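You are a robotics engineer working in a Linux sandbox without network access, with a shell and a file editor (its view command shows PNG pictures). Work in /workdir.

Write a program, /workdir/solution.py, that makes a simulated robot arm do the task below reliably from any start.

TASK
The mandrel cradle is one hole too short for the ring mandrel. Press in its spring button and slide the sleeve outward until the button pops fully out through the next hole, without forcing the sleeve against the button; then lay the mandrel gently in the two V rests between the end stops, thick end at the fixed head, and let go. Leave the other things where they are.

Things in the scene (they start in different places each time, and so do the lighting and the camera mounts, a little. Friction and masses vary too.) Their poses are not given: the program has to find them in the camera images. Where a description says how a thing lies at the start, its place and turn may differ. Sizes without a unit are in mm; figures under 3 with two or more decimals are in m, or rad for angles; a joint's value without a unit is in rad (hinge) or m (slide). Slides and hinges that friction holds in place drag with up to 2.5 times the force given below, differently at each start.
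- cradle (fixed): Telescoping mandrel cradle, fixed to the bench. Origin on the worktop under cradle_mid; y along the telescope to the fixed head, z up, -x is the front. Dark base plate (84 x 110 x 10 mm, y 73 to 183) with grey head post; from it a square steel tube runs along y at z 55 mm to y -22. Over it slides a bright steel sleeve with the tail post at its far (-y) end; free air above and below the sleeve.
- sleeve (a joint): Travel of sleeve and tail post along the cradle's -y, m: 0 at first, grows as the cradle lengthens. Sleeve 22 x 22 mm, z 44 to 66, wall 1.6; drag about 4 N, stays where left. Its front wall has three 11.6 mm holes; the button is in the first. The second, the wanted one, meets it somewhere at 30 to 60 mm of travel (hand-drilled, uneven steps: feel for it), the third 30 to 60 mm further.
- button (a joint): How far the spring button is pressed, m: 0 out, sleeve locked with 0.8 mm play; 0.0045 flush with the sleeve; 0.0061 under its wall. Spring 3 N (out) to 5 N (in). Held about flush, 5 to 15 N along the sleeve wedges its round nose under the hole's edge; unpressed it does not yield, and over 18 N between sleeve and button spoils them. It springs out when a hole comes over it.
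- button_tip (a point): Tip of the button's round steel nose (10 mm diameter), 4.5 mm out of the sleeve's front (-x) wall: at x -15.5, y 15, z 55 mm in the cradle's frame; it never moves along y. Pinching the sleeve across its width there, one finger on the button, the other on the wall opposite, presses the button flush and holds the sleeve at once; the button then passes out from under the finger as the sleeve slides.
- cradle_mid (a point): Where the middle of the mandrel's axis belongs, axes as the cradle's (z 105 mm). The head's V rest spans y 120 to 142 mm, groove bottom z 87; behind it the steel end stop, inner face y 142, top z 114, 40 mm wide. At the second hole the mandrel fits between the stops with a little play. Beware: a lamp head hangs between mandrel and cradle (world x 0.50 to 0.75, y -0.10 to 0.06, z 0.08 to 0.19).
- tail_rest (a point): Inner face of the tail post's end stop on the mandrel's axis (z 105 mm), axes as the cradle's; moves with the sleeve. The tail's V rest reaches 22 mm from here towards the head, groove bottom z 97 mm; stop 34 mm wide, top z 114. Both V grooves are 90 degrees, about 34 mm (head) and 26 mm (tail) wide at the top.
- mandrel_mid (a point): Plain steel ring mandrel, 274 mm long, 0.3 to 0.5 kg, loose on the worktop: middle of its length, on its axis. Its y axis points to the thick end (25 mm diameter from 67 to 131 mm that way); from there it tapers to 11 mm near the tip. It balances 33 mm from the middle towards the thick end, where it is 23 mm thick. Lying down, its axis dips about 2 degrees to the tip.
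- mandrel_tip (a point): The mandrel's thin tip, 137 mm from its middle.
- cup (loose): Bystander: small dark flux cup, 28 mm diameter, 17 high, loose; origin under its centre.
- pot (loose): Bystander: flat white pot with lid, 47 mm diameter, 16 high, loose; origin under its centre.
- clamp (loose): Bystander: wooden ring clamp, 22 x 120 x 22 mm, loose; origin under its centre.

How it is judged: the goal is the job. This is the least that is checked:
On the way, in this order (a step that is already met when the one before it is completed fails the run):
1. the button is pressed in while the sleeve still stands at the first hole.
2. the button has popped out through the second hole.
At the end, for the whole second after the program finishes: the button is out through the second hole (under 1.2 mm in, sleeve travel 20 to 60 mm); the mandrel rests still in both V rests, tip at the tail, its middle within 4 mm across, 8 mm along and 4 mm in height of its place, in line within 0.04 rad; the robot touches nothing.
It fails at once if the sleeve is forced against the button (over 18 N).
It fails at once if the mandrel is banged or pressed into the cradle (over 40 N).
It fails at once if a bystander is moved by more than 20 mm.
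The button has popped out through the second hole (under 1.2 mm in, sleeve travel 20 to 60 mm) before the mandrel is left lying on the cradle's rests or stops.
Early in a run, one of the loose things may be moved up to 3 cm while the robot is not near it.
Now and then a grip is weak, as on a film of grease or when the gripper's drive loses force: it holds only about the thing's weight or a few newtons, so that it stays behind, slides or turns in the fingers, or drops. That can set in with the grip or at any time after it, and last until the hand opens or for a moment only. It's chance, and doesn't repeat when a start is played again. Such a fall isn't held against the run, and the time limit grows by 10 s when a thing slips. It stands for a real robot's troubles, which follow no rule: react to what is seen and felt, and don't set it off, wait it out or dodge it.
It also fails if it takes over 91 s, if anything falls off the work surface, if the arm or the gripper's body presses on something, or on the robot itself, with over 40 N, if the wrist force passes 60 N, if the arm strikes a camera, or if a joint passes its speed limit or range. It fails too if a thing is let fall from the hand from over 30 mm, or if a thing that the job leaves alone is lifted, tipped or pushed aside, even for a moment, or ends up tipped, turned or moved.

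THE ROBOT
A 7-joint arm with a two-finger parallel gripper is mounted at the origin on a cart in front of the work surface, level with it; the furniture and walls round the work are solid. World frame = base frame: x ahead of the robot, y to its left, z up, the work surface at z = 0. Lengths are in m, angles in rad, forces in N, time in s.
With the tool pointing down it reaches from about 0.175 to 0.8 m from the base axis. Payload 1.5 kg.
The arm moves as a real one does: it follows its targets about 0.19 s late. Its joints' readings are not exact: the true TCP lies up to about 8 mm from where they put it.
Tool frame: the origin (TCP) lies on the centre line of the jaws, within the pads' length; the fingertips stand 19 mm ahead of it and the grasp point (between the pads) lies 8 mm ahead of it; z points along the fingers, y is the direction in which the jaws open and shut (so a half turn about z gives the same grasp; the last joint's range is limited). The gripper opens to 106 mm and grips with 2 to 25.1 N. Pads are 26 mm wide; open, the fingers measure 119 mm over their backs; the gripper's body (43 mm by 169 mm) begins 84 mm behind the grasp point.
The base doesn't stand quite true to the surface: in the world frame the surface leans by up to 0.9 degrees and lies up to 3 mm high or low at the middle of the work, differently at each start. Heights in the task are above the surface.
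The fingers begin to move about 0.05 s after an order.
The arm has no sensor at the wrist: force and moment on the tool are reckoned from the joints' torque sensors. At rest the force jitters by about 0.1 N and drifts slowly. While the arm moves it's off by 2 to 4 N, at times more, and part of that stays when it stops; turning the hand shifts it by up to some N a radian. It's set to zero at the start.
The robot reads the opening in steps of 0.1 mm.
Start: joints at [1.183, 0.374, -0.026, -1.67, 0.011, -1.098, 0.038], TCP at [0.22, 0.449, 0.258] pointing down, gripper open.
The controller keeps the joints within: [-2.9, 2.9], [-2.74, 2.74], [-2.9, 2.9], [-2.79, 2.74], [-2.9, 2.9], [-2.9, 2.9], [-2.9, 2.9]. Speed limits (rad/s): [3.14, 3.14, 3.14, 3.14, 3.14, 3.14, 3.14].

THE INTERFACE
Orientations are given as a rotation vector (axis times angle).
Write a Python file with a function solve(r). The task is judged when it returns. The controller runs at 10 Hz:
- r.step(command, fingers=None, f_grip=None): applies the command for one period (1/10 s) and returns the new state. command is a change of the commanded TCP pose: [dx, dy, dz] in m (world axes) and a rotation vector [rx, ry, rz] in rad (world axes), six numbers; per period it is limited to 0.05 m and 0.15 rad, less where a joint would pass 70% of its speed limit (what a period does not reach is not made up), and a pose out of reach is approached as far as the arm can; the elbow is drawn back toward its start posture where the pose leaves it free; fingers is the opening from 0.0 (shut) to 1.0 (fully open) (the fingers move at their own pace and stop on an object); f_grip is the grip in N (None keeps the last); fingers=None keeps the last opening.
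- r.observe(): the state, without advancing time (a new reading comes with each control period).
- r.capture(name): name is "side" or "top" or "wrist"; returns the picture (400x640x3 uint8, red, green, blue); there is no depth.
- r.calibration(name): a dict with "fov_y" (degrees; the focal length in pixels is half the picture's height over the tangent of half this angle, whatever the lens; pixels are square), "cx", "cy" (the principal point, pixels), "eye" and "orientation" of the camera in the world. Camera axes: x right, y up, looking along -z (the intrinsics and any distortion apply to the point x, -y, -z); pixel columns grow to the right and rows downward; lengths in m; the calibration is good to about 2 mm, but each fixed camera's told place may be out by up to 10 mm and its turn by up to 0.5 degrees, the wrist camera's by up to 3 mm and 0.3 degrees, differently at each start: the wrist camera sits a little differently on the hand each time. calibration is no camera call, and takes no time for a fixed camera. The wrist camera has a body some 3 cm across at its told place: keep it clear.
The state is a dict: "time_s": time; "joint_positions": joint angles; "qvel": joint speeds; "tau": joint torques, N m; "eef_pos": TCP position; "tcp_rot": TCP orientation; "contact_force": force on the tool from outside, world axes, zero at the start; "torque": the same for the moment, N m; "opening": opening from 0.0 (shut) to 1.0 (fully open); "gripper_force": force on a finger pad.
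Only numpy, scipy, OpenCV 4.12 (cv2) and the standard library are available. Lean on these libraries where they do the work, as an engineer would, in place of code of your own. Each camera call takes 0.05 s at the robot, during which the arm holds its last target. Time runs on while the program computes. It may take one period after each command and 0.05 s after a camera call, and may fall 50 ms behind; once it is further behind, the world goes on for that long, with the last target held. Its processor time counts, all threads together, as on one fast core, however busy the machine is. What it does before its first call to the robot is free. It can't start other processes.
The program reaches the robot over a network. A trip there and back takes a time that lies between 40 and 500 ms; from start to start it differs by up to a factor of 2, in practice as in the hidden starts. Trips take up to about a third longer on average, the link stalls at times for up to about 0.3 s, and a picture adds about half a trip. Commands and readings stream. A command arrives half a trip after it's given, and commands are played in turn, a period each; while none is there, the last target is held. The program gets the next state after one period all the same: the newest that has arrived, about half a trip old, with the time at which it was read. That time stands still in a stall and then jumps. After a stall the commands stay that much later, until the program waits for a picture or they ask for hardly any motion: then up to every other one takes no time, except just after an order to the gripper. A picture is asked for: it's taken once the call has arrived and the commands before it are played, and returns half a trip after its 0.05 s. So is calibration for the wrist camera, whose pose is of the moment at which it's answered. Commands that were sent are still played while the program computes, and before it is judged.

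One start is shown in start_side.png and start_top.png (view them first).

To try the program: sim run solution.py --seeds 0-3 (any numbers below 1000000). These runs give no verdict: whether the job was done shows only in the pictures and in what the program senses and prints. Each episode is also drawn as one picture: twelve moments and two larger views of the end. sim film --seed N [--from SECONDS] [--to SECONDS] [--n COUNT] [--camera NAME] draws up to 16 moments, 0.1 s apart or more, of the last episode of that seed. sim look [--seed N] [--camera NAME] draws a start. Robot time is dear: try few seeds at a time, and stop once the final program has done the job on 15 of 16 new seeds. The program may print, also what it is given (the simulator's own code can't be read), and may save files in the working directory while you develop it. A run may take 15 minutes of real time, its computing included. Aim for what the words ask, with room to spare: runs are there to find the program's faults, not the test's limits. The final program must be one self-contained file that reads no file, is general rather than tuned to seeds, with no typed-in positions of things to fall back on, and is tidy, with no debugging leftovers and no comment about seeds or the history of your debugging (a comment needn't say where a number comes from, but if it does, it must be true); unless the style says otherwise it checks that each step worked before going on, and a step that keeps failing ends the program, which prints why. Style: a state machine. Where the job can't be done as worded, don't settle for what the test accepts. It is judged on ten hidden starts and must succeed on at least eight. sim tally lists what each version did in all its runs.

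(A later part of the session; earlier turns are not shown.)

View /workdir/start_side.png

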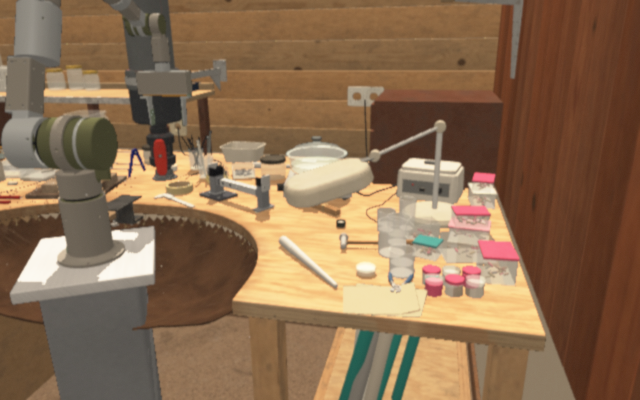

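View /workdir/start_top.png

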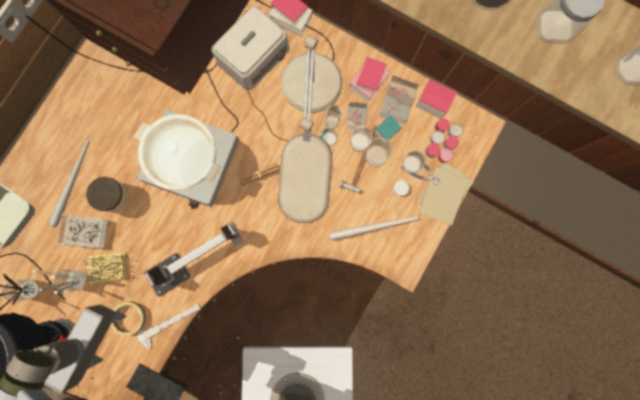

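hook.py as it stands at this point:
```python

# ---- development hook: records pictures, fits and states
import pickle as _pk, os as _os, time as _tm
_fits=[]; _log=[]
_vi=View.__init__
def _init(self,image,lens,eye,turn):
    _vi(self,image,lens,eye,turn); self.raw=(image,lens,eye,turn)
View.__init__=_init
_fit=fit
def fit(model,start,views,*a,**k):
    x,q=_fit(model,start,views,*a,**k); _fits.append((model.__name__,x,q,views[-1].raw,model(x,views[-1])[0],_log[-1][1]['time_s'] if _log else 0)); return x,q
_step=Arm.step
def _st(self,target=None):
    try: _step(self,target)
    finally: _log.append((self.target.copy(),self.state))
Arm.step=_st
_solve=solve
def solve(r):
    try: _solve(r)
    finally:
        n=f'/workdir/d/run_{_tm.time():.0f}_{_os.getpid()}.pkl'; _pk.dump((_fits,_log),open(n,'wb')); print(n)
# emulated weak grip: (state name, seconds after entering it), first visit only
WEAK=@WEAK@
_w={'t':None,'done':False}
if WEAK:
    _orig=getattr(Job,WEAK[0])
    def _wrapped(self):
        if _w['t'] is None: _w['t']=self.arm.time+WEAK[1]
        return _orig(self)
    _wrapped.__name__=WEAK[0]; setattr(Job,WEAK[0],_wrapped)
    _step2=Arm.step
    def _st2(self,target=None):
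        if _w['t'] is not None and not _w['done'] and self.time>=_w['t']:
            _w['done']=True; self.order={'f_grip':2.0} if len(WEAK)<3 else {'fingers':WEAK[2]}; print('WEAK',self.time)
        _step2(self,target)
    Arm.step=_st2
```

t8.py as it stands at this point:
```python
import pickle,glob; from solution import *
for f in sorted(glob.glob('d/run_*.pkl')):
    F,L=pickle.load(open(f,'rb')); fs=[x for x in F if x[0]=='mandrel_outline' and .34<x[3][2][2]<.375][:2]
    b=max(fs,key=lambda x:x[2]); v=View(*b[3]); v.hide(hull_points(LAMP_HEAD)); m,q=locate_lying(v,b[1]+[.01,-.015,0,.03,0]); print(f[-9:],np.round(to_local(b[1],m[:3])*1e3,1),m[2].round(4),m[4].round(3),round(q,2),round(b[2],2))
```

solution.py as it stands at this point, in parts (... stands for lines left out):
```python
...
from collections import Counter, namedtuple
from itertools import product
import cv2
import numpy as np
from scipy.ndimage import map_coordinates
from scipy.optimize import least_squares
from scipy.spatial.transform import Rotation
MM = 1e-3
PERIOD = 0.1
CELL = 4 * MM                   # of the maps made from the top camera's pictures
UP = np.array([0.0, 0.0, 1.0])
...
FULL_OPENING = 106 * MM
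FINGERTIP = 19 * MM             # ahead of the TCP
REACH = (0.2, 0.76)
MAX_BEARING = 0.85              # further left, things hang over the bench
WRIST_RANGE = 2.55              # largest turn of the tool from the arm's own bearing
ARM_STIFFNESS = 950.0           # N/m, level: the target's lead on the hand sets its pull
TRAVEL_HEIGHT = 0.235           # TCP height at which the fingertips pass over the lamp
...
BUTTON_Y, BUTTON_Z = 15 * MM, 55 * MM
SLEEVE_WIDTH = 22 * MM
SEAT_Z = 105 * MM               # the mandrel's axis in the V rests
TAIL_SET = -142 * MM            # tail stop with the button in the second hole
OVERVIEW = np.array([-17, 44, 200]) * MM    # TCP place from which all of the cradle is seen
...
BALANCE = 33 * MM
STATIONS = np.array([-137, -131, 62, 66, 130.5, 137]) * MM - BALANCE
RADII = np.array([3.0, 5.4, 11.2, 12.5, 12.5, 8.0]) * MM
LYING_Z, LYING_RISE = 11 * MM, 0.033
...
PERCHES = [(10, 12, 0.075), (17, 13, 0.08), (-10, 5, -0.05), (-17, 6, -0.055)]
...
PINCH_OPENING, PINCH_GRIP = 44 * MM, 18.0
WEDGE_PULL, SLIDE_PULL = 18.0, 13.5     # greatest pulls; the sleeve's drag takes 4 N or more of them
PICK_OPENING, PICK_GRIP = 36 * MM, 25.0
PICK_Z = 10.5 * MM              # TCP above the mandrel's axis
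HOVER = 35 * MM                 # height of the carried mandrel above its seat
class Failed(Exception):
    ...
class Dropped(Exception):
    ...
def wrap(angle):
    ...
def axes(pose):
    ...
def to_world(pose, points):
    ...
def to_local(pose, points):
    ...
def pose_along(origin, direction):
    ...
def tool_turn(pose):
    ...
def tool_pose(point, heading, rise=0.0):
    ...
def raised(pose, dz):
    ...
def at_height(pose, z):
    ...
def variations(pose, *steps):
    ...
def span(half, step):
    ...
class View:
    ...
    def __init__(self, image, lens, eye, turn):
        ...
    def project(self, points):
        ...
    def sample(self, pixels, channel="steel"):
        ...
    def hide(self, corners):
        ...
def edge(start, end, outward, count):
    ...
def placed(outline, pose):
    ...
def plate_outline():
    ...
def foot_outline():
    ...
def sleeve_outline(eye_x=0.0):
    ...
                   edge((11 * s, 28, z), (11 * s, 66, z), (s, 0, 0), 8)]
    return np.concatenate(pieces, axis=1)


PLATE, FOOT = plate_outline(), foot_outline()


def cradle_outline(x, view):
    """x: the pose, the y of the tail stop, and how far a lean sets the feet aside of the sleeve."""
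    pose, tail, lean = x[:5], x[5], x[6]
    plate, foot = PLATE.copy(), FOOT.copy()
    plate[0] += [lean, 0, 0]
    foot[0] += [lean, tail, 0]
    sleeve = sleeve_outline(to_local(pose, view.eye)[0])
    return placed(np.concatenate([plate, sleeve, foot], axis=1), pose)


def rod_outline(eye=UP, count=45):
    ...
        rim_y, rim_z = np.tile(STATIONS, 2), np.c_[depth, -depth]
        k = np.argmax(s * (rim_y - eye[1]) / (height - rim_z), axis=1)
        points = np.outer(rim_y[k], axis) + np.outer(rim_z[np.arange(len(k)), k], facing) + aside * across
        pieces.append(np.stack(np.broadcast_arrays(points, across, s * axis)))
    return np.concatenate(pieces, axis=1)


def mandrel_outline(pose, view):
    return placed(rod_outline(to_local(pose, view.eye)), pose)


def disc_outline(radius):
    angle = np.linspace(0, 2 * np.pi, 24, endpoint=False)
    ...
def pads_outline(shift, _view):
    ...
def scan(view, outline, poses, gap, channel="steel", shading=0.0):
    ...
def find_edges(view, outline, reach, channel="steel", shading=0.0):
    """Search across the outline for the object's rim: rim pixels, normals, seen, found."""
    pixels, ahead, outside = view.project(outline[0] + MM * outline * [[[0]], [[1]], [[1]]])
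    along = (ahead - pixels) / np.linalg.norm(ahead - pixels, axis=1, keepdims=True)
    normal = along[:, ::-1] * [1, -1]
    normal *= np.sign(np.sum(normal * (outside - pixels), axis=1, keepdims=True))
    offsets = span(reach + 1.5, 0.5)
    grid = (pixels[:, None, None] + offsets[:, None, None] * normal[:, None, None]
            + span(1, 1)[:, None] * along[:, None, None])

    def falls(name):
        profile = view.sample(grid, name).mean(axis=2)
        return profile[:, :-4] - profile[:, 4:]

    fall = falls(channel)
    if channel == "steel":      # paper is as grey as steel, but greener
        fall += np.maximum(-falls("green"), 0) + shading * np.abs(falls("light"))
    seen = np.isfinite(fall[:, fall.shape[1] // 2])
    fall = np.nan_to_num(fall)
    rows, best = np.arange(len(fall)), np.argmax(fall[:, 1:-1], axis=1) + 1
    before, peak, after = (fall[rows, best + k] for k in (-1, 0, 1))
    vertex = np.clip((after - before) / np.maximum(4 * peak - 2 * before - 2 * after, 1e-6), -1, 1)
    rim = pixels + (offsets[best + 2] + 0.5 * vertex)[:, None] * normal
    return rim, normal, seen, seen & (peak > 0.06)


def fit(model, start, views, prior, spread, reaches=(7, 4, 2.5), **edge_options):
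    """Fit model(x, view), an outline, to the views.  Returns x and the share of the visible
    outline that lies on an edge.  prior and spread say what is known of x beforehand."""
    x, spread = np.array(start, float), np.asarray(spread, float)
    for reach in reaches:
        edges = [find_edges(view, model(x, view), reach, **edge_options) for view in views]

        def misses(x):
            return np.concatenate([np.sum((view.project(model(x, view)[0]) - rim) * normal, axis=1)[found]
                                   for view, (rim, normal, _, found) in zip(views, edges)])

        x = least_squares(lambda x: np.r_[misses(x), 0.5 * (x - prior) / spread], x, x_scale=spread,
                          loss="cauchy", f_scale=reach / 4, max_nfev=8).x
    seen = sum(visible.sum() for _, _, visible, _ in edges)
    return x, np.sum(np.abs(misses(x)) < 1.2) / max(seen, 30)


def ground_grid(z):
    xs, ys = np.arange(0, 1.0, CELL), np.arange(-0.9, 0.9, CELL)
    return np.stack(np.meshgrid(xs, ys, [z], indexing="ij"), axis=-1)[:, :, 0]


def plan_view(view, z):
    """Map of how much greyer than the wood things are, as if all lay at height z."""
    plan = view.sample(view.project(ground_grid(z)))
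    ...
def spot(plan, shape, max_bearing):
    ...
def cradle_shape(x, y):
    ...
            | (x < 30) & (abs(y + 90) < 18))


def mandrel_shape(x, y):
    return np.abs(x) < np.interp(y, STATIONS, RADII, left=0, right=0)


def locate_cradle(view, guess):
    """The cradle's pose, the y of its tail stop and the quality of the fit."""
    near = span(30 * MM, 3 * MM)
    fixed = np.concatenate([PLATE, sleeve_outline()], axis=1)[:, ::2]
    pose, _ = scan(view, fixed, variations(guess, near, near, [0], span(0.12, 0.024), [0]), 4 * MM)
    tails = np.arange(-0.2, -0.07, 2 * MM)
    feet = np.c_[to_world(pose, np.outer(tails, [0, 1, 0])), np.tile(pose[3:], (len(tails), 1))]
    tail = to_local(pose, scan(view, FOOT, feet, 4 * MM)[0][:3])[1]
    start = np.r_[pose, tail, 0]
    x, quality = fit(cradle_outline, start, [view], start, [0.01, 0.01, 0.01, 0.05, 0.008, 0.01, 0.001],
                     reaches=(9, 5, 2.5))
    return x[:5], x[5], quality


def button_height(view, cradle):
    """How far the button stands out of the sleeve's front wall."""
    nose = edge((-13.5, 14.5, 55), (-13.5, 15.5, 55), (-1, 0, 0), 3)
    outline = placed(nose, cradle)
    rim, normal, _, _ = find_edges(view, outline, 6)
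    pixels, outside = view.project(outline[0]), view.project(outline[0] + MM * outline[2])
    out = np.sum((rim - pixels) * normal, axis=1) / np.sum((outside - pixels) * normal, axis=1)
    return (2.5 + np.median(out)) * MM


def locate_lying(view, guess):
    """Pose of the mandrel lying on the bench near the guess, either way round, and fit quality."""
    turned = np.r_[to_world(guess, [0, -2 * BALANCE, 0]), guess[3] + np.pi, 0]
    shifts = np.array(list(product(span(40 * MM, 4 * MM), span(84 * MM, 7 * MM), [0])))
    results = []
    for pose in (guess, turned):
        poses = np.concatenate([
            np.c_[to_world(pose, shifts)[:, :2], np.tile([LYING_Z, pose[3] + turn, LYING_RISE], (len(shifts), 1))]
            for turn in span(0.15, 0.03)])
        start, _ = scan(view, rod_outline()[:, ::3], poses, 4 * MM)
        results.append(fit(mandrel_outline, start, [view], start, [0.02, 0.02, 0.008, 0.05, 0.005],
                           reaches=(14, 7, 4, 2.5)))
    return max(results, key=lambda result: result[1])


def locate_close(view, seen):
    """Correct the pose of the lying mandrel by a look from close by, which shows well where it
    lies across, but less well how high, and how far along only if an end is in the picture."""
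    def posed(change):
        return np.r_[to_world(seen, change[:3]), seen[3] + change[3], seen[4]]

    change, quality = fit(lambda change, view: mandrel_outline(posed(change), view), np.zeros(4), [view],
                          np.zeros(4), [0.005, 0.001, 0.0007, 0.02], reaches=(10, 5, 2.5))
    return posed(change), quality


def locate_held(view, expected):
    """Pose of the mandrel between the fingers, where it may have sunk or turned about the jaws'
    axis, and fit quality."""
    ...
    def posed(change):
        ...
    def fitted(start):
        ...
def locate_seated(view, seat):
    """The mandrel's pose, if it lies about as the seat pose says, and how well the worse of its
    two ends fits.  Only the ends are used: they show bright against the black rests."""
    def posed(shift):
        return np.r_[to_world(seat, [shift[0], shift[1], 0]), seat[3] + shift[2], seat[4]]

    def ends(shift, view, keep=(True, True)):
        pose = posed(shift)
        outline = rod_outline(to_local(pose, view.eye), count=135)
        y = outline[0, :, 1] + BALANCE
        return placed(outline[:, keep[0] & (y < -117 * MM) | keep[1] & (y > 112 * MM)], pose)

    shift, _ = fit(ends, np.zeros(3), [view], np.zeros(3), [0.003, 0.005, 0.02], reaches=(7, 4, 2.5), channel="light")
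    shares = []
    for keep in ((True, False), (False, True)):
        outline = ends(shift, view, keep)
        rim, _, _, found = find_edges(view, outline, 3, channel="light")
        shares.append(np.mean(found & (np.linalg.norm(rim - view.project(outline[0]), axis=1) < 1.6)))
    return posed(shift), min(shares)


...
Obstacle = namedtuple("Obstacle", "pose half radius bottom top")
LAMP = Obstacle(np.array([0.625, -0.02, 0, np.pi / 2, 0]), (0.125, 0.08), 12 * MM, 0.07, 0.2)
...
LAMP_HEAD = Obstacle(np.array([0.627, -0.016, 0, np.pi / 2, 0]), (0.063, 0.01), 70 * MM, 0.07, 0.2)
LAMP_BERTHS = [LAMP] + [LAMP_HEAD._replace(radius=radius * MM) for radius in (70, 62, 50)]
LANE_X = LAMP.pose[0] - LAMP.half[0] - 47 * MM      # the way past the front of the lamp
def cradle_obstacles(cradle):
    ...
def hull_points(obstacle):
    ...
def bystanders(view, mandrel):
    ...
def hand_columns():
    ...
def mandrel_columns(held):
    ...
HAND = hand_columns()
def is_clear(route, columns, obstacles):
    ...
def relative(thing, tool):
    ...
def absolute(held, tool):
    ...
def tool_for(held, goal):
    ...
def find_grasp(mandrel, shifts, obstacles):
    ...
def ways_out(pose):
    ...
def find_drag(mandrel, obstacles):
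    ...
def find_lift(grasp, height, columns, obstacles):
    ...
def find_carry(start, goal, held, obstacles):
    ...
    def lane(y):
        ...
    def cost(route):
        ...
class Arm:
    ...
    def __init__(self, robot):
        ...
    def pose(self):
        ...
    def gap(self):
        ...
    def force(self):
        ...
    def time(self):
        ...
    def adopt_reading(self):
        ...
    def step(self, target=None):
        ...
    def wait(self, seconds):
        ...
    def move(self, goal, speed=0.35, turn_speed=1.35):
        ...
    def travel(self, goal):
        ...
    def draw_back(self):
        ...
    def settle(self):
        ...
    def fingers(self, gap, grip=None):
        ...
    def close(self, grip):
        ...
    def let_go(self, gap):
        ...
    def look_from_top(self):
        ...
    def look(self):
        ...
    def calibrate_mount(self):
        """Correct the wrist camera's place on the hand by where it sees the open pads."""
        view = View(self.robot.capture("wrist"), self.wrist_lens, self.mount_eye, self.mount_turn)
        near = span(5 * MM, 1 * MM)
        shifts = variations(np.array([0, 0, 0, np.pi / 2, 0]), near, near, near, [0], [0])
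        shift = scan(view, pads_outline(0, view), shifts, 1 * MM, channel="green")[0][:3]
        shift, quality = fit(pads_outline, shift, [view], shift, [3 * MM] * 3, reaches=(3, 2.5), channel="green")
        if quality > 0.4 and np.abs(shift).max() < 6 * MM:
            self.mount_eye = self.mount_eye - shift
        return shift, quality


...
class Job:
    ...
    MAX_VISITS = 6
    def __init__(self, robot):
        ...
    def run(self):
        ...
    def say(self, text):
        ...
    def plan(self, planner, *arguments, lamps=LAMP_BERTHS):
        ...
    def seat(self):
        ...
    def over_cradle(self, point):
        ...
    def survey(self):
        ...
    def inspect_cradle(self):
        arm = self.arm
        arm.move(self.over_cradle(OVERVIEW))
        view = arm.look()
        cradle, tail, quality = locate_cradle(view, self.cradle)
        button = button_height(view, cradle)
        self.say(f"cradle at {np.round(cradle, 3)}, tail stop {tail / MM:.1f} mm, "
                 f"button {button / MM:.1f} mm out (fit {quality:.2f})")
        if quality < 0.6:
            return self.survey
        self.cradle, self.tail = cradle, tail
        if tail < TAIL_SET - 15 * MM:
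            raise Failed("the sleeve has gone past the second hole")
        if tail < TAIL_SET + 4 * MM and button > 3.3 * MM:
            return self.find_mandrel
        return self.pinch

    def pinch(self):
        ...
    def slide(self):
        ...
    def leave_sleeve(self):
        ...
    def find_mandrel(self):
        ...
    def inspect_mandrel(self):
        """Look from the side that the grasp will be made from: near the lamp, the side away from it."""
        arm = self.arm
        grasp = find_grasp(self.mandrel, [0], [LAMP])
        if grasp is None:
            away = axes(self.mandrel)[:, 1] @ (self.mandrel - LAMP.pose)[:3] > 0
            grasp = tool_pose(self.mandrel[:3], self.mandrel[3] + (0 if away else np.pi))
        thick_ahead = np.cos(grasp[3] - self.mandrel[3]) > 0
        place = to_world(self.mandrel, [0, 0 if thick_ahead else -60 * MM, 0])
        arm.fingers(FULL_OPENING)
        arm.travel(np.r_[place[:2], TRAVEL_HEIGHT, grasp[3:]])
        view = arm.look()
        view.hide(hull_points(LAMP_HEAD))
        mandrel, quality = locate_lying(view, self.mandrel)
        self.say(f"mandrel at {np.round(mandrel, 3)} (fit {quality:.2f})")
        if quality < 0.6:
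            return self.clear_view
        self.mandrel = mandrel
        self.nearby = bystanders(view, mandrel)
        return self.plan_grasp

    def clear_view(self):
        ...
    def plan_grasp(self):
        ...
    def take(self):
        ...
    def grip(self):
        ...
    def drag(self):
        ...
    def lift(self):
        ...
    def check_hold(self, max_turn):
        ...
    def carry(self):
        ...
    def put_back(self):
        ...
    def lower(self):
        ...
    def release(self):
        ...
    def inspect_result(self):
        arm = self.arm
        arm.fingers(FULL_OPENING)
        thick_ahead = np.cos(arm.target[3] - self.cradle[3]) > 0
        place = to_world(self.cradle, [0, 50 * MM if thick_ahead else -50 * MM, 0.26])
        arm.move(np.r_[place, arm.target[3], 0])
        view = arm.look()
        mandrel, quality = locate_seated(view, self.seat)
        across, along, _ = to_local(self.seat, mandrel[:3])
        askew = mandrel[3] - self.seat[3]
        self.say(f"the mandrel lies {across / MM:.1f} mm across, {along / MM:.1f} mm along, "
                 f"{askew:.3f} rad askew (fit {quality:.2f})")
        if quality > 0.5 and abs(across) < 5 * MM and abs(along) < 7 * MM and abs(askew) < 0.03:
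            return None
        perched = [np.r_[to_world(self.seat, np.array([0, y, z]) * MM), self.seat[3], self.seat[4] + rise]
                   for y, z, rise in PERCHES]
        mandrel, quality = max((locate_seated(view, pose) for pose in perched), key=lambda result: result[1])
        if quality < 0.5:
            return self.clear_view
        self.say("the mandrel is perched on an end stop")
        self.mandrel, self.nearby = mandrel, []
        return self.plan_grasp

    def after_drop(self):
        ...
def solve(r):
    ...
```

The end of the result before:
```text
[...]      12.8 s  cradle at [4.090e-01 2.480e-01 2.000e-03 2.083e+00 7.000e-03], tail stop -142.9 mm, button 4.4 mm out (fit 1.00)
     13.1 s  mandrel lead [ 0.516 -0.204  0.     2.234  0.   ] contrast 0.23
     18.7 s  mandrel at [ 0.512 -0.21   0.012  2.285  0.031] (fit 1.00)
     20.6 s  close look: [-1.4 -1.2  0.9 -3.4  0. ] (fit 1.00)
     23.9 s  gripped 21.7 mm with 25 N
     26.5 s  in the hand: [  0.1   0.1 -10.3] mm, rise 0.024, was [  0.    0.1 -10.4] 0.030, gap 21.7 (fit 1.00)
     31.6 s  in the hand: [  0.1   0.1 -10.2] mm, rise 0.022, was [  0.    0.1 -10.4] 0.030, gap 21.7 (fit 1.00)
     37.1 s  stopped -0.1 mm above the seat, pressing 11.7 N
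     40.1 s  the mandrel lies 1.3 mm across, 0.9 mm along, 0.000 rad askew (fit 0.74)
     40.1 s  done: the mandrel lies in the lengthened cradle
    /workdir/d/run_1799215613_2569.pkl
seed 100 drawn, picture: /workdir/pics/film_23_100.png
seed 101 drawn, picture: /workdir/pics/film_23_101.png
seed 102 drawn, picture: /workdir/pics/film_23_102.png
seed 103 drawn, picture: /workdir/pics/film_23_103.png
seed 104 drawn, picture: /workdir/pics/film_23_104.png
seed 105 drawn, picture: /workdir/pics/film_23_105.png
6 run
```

```bash
cd /workdir; cat > pick.py <<'E'
import sys,pickle,glob; from solution import *
ims=[]
for a in sys.argv[1:]:
    n,t=a.split(':'); F,L=pickle.load(open(glob.glob(f'd/run_*_{n}.pkl')[0],'rb'))
    name,x,q,raw,P,t=max([f for f in F if abs(f[5]-float(t))<.15],key=lambda f:f[2]); v=View(*raw)
    im=cv2.resize((255*(raw[0][:,:,::-1]/255.)**.8).astype('u1'),None,fx=2,fy=2,interpolation=cv2.INTER_CUBIC)
    for p in v.project(P): cv2.circle(im,tuple((p*2+.5).round().astype(int)),1,(0,0,255),-1)
    im=im[:,440:880].copy(); cv2.putText(im,f'{a} {q:.2f}',(5,15),0,.5,(255,255,255)); ims.append(im)
while len(ims)%4: ims.append(ims[0]*0)
cv2.imwrite('m.png',np.vstack([np.hstack(ims[i:i+4]) for i in range(0,len(ims),4)]))
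E
python3 pick.py 2531:3.3 2529:18.4 2529:30.3 2533:19.1 2533:20.9 2503:40.3 2530:52.6 2561:0
```

View /workdir/m.png

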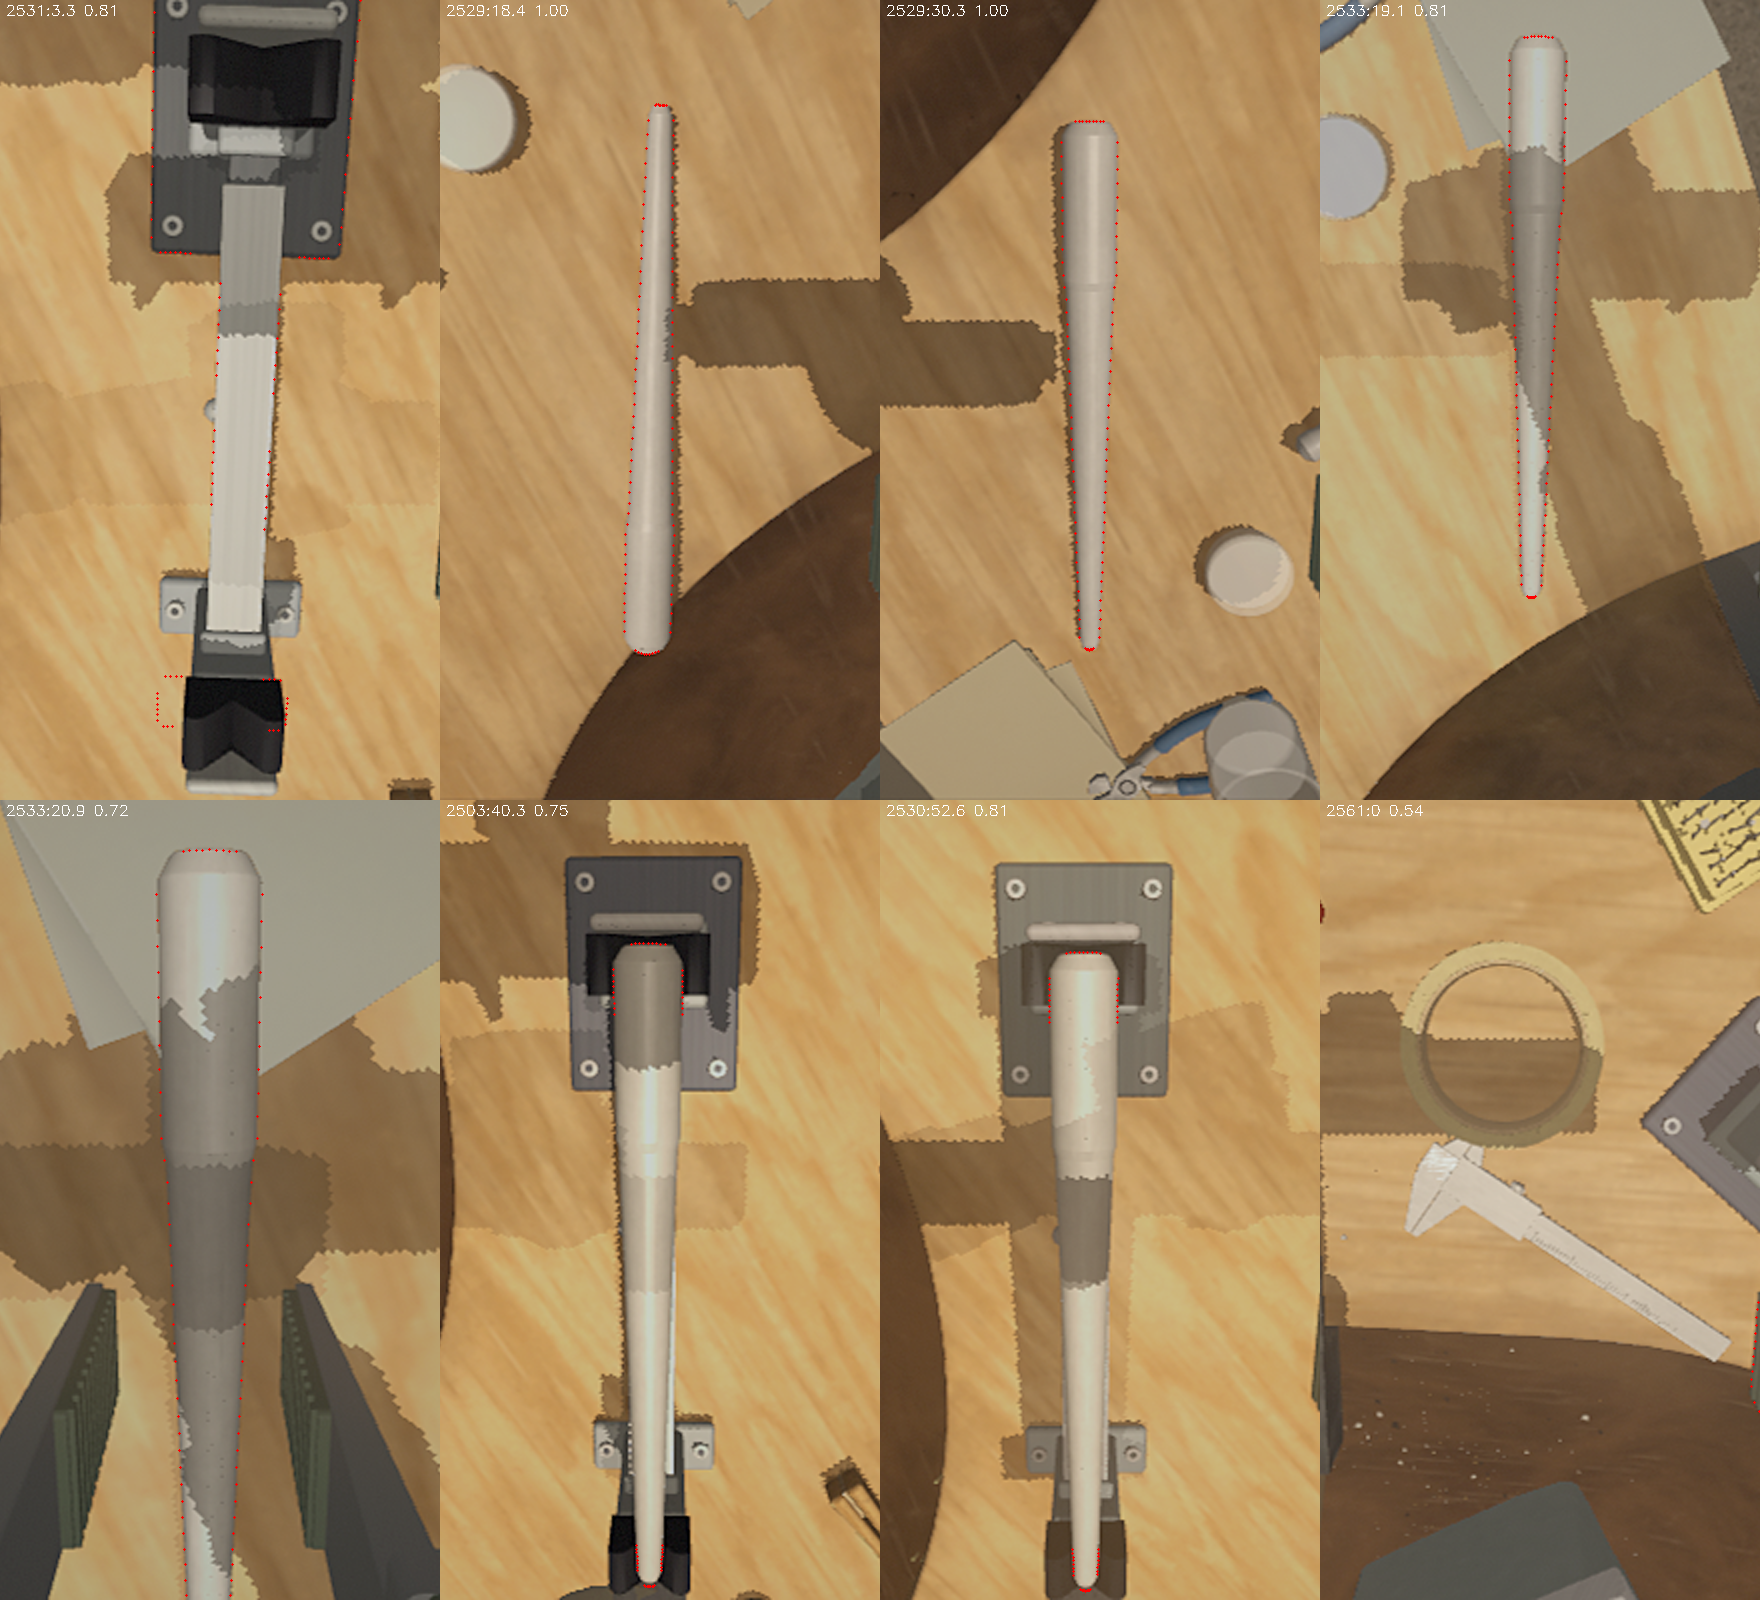

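```bash
cd /workdir; python3 - <<'E'
exec(open('ed.py').read())
between("        x = least_squares(","    seen = sum(",'''        def residuals(x):       # only the edges can be outliers, so only they get Cauchy's loss
            scaled = misses(x) / (reach / 4)
            return np.r_[reach / 4 * np.sign(scaled) * np.sqrt(np.log1p(scaled ** 2)), 0.5 * (x - start) / spread]

        x = least_squares(residuals, x, x_scale=spread, max_nfev=8).x
''')
between("def fit(","        def residuals",'''def fit(model, start, spread, view, reaches=(7, 4, 2.5), **edge_options):
    """Fit the outline model(x, view) to the view, with x known to lie within about spread of
    start.  Returns x and the share of the visible outline that lies on an edge."""
    x, spread = np.array(start, float), np.asarray(spread, float)
    for reach in reaches:
        rim, normal, seen, found = find_edges(view, model(x, view), reach, **edge_options)

        def misses(x):
            return np.sum((view.project(model(x, view)[0]) - rim) * normal, axis=1)[found]

''')
between("    seen = sum(","\n\ndef ground_grid","    return x, np.sum(np.abs(misses(x)) < 1.2) / max(seen.sum(), 30)\n")
between("    fall = falls(channel)","    seen = np.isfinite",'''    fall = falls(channel)
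    if channel == "steel":      # paper is as grey as steel, but greener or else darker
        fall += np.maximum(-falls("green"), 0) + shading * np.abs(falls("light"))
        faint = np.nan_to_num(fall).max(axis=1) < 0.06
        fall[faint] = 0.5 * falls("light")[faint]
''')
between("def locate_cradle(","def button_height",'''def locate_cradle(view, guess):
    """The cradle's pose, the y of its tail stop and the quality of the fit."""
    near = span(36 * MM, 3 * MM)
    fixed = np.concatenate([PLATE, sleeve_outline()], axis=1)
    pose, _ = scan(view, fixed[:, ::2], variations(guess, near, near, [0], span(0.12, 0.024), [0]), 4 * MM)
    spread = [0.01, 0.01, 0.006, 0.05, 0.008]
    pose, _ = fit(lambda pose, _: placed(fixed, pose), pose, spread, view, reaches=(9, 5))
    tails = np.arange(-0.2, -0.07, 2 * MM)
    feet = np.c_[to_world(pose, np.outer(tails, [0, 1, 0])), np.tile(pose[3:], (len(tails), 1))]
    tail = to_local(pose, scan(view, FOOT, feet, 4 * MM)[0][:3])[1]
    x, quality = fit(cradle_outline, np.r_[pose[:4], 0, tail, 0], spread + [0.01, 0.001], view)
    return x[:5], x[5], quality


''')
between("def locate_lying(","def locate_close",'''def locate_lying(view, guess):
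    """Pose of the mandrel near the guess, either way round, and fit quality.  It is taken to
    lie flat on the bench or, if that does not fit, to lean on something."""
    ways_round = [guess, np.r_[to_world(guess, [0, -2 * BALANCE, 0]), guess[3] + np.pi, 0]]
    shifts = np.array(list(product(span(40 * MM, 4 * MM), span(84 * MM, 7 * MM), [0])))

    def best_fit(attitudes, z_spread, rise_spread):
        results = []
        for pose, (z, rise) in product(ways_round, attitudes):
            poses = np.concatenate([np.c_[to_world(pose, shifts)[:, :2], np.tile([z, heading, rise], (len(shifts), 1))]
                                    for heading in pose[3] + span(0.15, 0.03)])
            start, _ = scan(view, rod_outline()[:, ::3], poses, 4 * MM)
            results.append(fit(mandrel_outline, start, [0.02, 0.02, z_spread, 0.05, rise_spread], view,
                               reaches=(14, 7, 4, 2.5)))
        return max(results, key=lambda result: result[1])

    flat = best_fit([(LYING_Z, LYING_RISE)], 0.008, 0.005)
    if flat[1] > 0.75:
        return flat
    leaning = best_fit([(55 * MM, 0.3), (40 * MM, -0.28)], 0.03, 0.1)
    return leaning if leaning[1] > flat[1] + 0.15 and leaning[0][2] > 0 else flat


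''')
rep('''np.zeros(4), [view],
                          np.zeros(4), [0.005, 0.001, 0.0007, 0.02], reaches=(10, 5, 2.5))''','''np.zeros(4),
                          [0.005, 0.002, 0.001, 0.02], view, reaches=(10, 5, 2.5))''')
rep('''start, [view], start,
                              [0.001, 0.002, 0.01, 0.04], reaches''','''start,
                              [0.001, 0.003, 0.01, 0.04], view, reaches''')
rep('''fit(ends, np.zeros(3), [view], np.zeros(3), [0.003, 0.005, 0.02], reaches=(7, 4, 2.5), channel="light")''','''fit(ends, np.zeros(3), [0.003, 0.005, 0.02], view, channel="light")''')
rep("fit(pads_outline, shift, [view], shift, [3 * MM] * 3, reaches","fit(pads_outline, shift, [3 * MM] * 3, view, reaches")
rep('''        if quality < 0.6:
            return self.survey
        self.cradle, self.tail = cradle, tail
''','''        if quality < 0.5:
            return self.survey
        self.cradle, self.tail = cradle, tail
        if quality < 0.85:
            return self.inspect_cradle
''')
rep("if quality > 0.5 and abs(across)","if quality > 0.35 and abs(across)")
save()
h=open('hook.py').read()
h=h.replace("def fit(model,start,views,*a,**k):\n    x,q=_fit(model,start,views,*a,**k);","def fit(model,start,sp,view,**k):\n    views=[view]; x,q=_fit(model,start,sp,view,**k);")
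open('hook.py','w').write(h)
E
cat > t9.py <<'E'
import pickle,glob; from solution import *
rng=np.random.default_rng(0); bad=0; n=0; T=[]
for f in sorted(glob.glob('d/run_*.pkl')):
    F,L=pickle.load(open(f,'rb'))
    for k,b in enumerate([x for x in F if x[0]=='cradle_outline']):
        v=View(*b[3])
        for j in range(6):
            g=b[1][:5]*[1,1,0,1,0]+np.r_[rng.uniform(-.028,.028,2),0,rng.uniform(-.09,.09),0]
            c,t,q=locate_cradle(v,g); n+=1; T.append((t,q,c[2]-b[1][2],button_height(v,c)))
            if q<.9 or min(abs(t+.108),abs(t+.1425))>.003: print('cradle',f[-9:],k,t,q)
    fs=[x for x in F if x[0]=='mandrel_outline' and .34<x[3][2][2]<.375]; seen={}
    for x in fs:
        if x[5] not in seen or x[2]>seen[x[5]][2]: seen[x[5]]=x
    for b in list(seen.values())[:2]:
        if b[2]<.5: continue
        v=View(*b[3]); v.hide(hull_points(LAMP_HEAD)); R=[]
        for j in range(4):
            m,q=locate_lying(v,b[1]*[1,1,1,1,0]+np.r_[rng.uniform(-.028,.028,2),0,rng.uniform(-.08,.08),0]); R.append(np.r_[to_local(b[1],m[:3])*1e3,m[2]*1e3,m[4]*100,q])
        print(f[-9:],np.round(np.mean(R,0),1),np.round(np.ptp(R,axis=0),1)[1:3])
T=np.array(T); print(n,T[:,1].min(),T[:,2].mean(),np.percentile(T[:,3],[3,5,50,100]),T[T[:,0]<-.13,0].min(),T[T[:,0]<-.13,0].max())
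E
python3 t9.py
```

```text
_1827.pkl [-0.1 -0.1 -1.   9.3  3.3  1. ] [0.1 0.2]
_1906.pkl [ 0.  -0.1 -2.   6.   3.1  1. ] [0. 0.]
_1905.pkl [ 0.  -0.1  0.5  6.2  3.1  1. ] [0. 0.]
_1909.pkl [ 0.  -0.1 -0.9  9.9  3.3  1. ] [0.1 0.1]
_1909.pkl [ 0.1 -0.2 -2.  12.   3.2  1. ] [0. 0.]
_1957.pkl [ 0.5 -2.4 -5.   6.5  3.3  0.9] [0.4 0.7]
_2095.pkl [ 0.   0.2  0.7 13.2  3.3  1. ] [0.  0.2]
_2095.pkl [ 0.  -0.1 -1.7  7.8  3.1  1. ] [0. 0.]
_2119.pkl [-0.   0.2 -0.5  7.4  3.   1. ] [0.  0.2]
_2120.pkl [ 0.   0.  -0.6 10.9  3.1  1. ] [0. 0.]
_2124.pkl [ 0.1 -0.1 -1.8  8.1  3.   1. ] [0. 0.]
_2121.pkl [ 0.  -0.  -1.6  7.3  3.4  1. ] [0. 0.]
_2121.pkl [-0.  -0.  -0.9  2.9  3.4  1. ] [0. 0.]
_2292.pkl [-0.  -0.1 -1.3  9.3  3.4  1. ] [0.  0.1]
_2291.pkl [-0.  -0.1 -0.5  6.8  3.4  1. ] [0. 0.]
_2291.pkl [ 0.  -0.1 -1.7  8.5  3.1  1. ] [0.1 0.1]
_2287.pkl [-0.1  5.2  5.3  7.9  3.1  1. ] [0. 0.]
_2287.pkl [0.  4.8 4.6 8.1 3.2 1. ] [0. 0.]
_2503.pkl [-0.  -0.   0.   9.1  3.1  1. ] [0. 0.]
_2533.pkl [-0.1 -0.1 -0.2  4.5  3.3  0.8] [0. 0.]
_2529.pkl [-0.  -1.6 -6.3  7.1  2.9  1. ] [0. 0.]
_2529.pkl [-0.   0.1 -3.8  5.   3.8  1. ] [0. 0.]
_2561.pkl [ 0.  -0.  -0.  10.1  3.1  1. ] [0. 0.]
_2561.pkl [-0.   0.1 -2.3  7.1  3.8  1. ] [0. 0.]
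_2530.pkl [-0.  -0.1  0.1  9.8  3.1  1. ] [0.2 0.2]
_2530.pkl [-0.   0.  -0.   8.3  3.5  1. ] [0. 0.]
_2569.pkl [ 0.  -0.  -0.  12.1  3.1  1. ] [0. 0.]
240 1.0 0.0002965293998843755 [0.00391447 0.00398228 0.00422223 0.00455337] -0.14306730656649783 -0.14143832776442333
```

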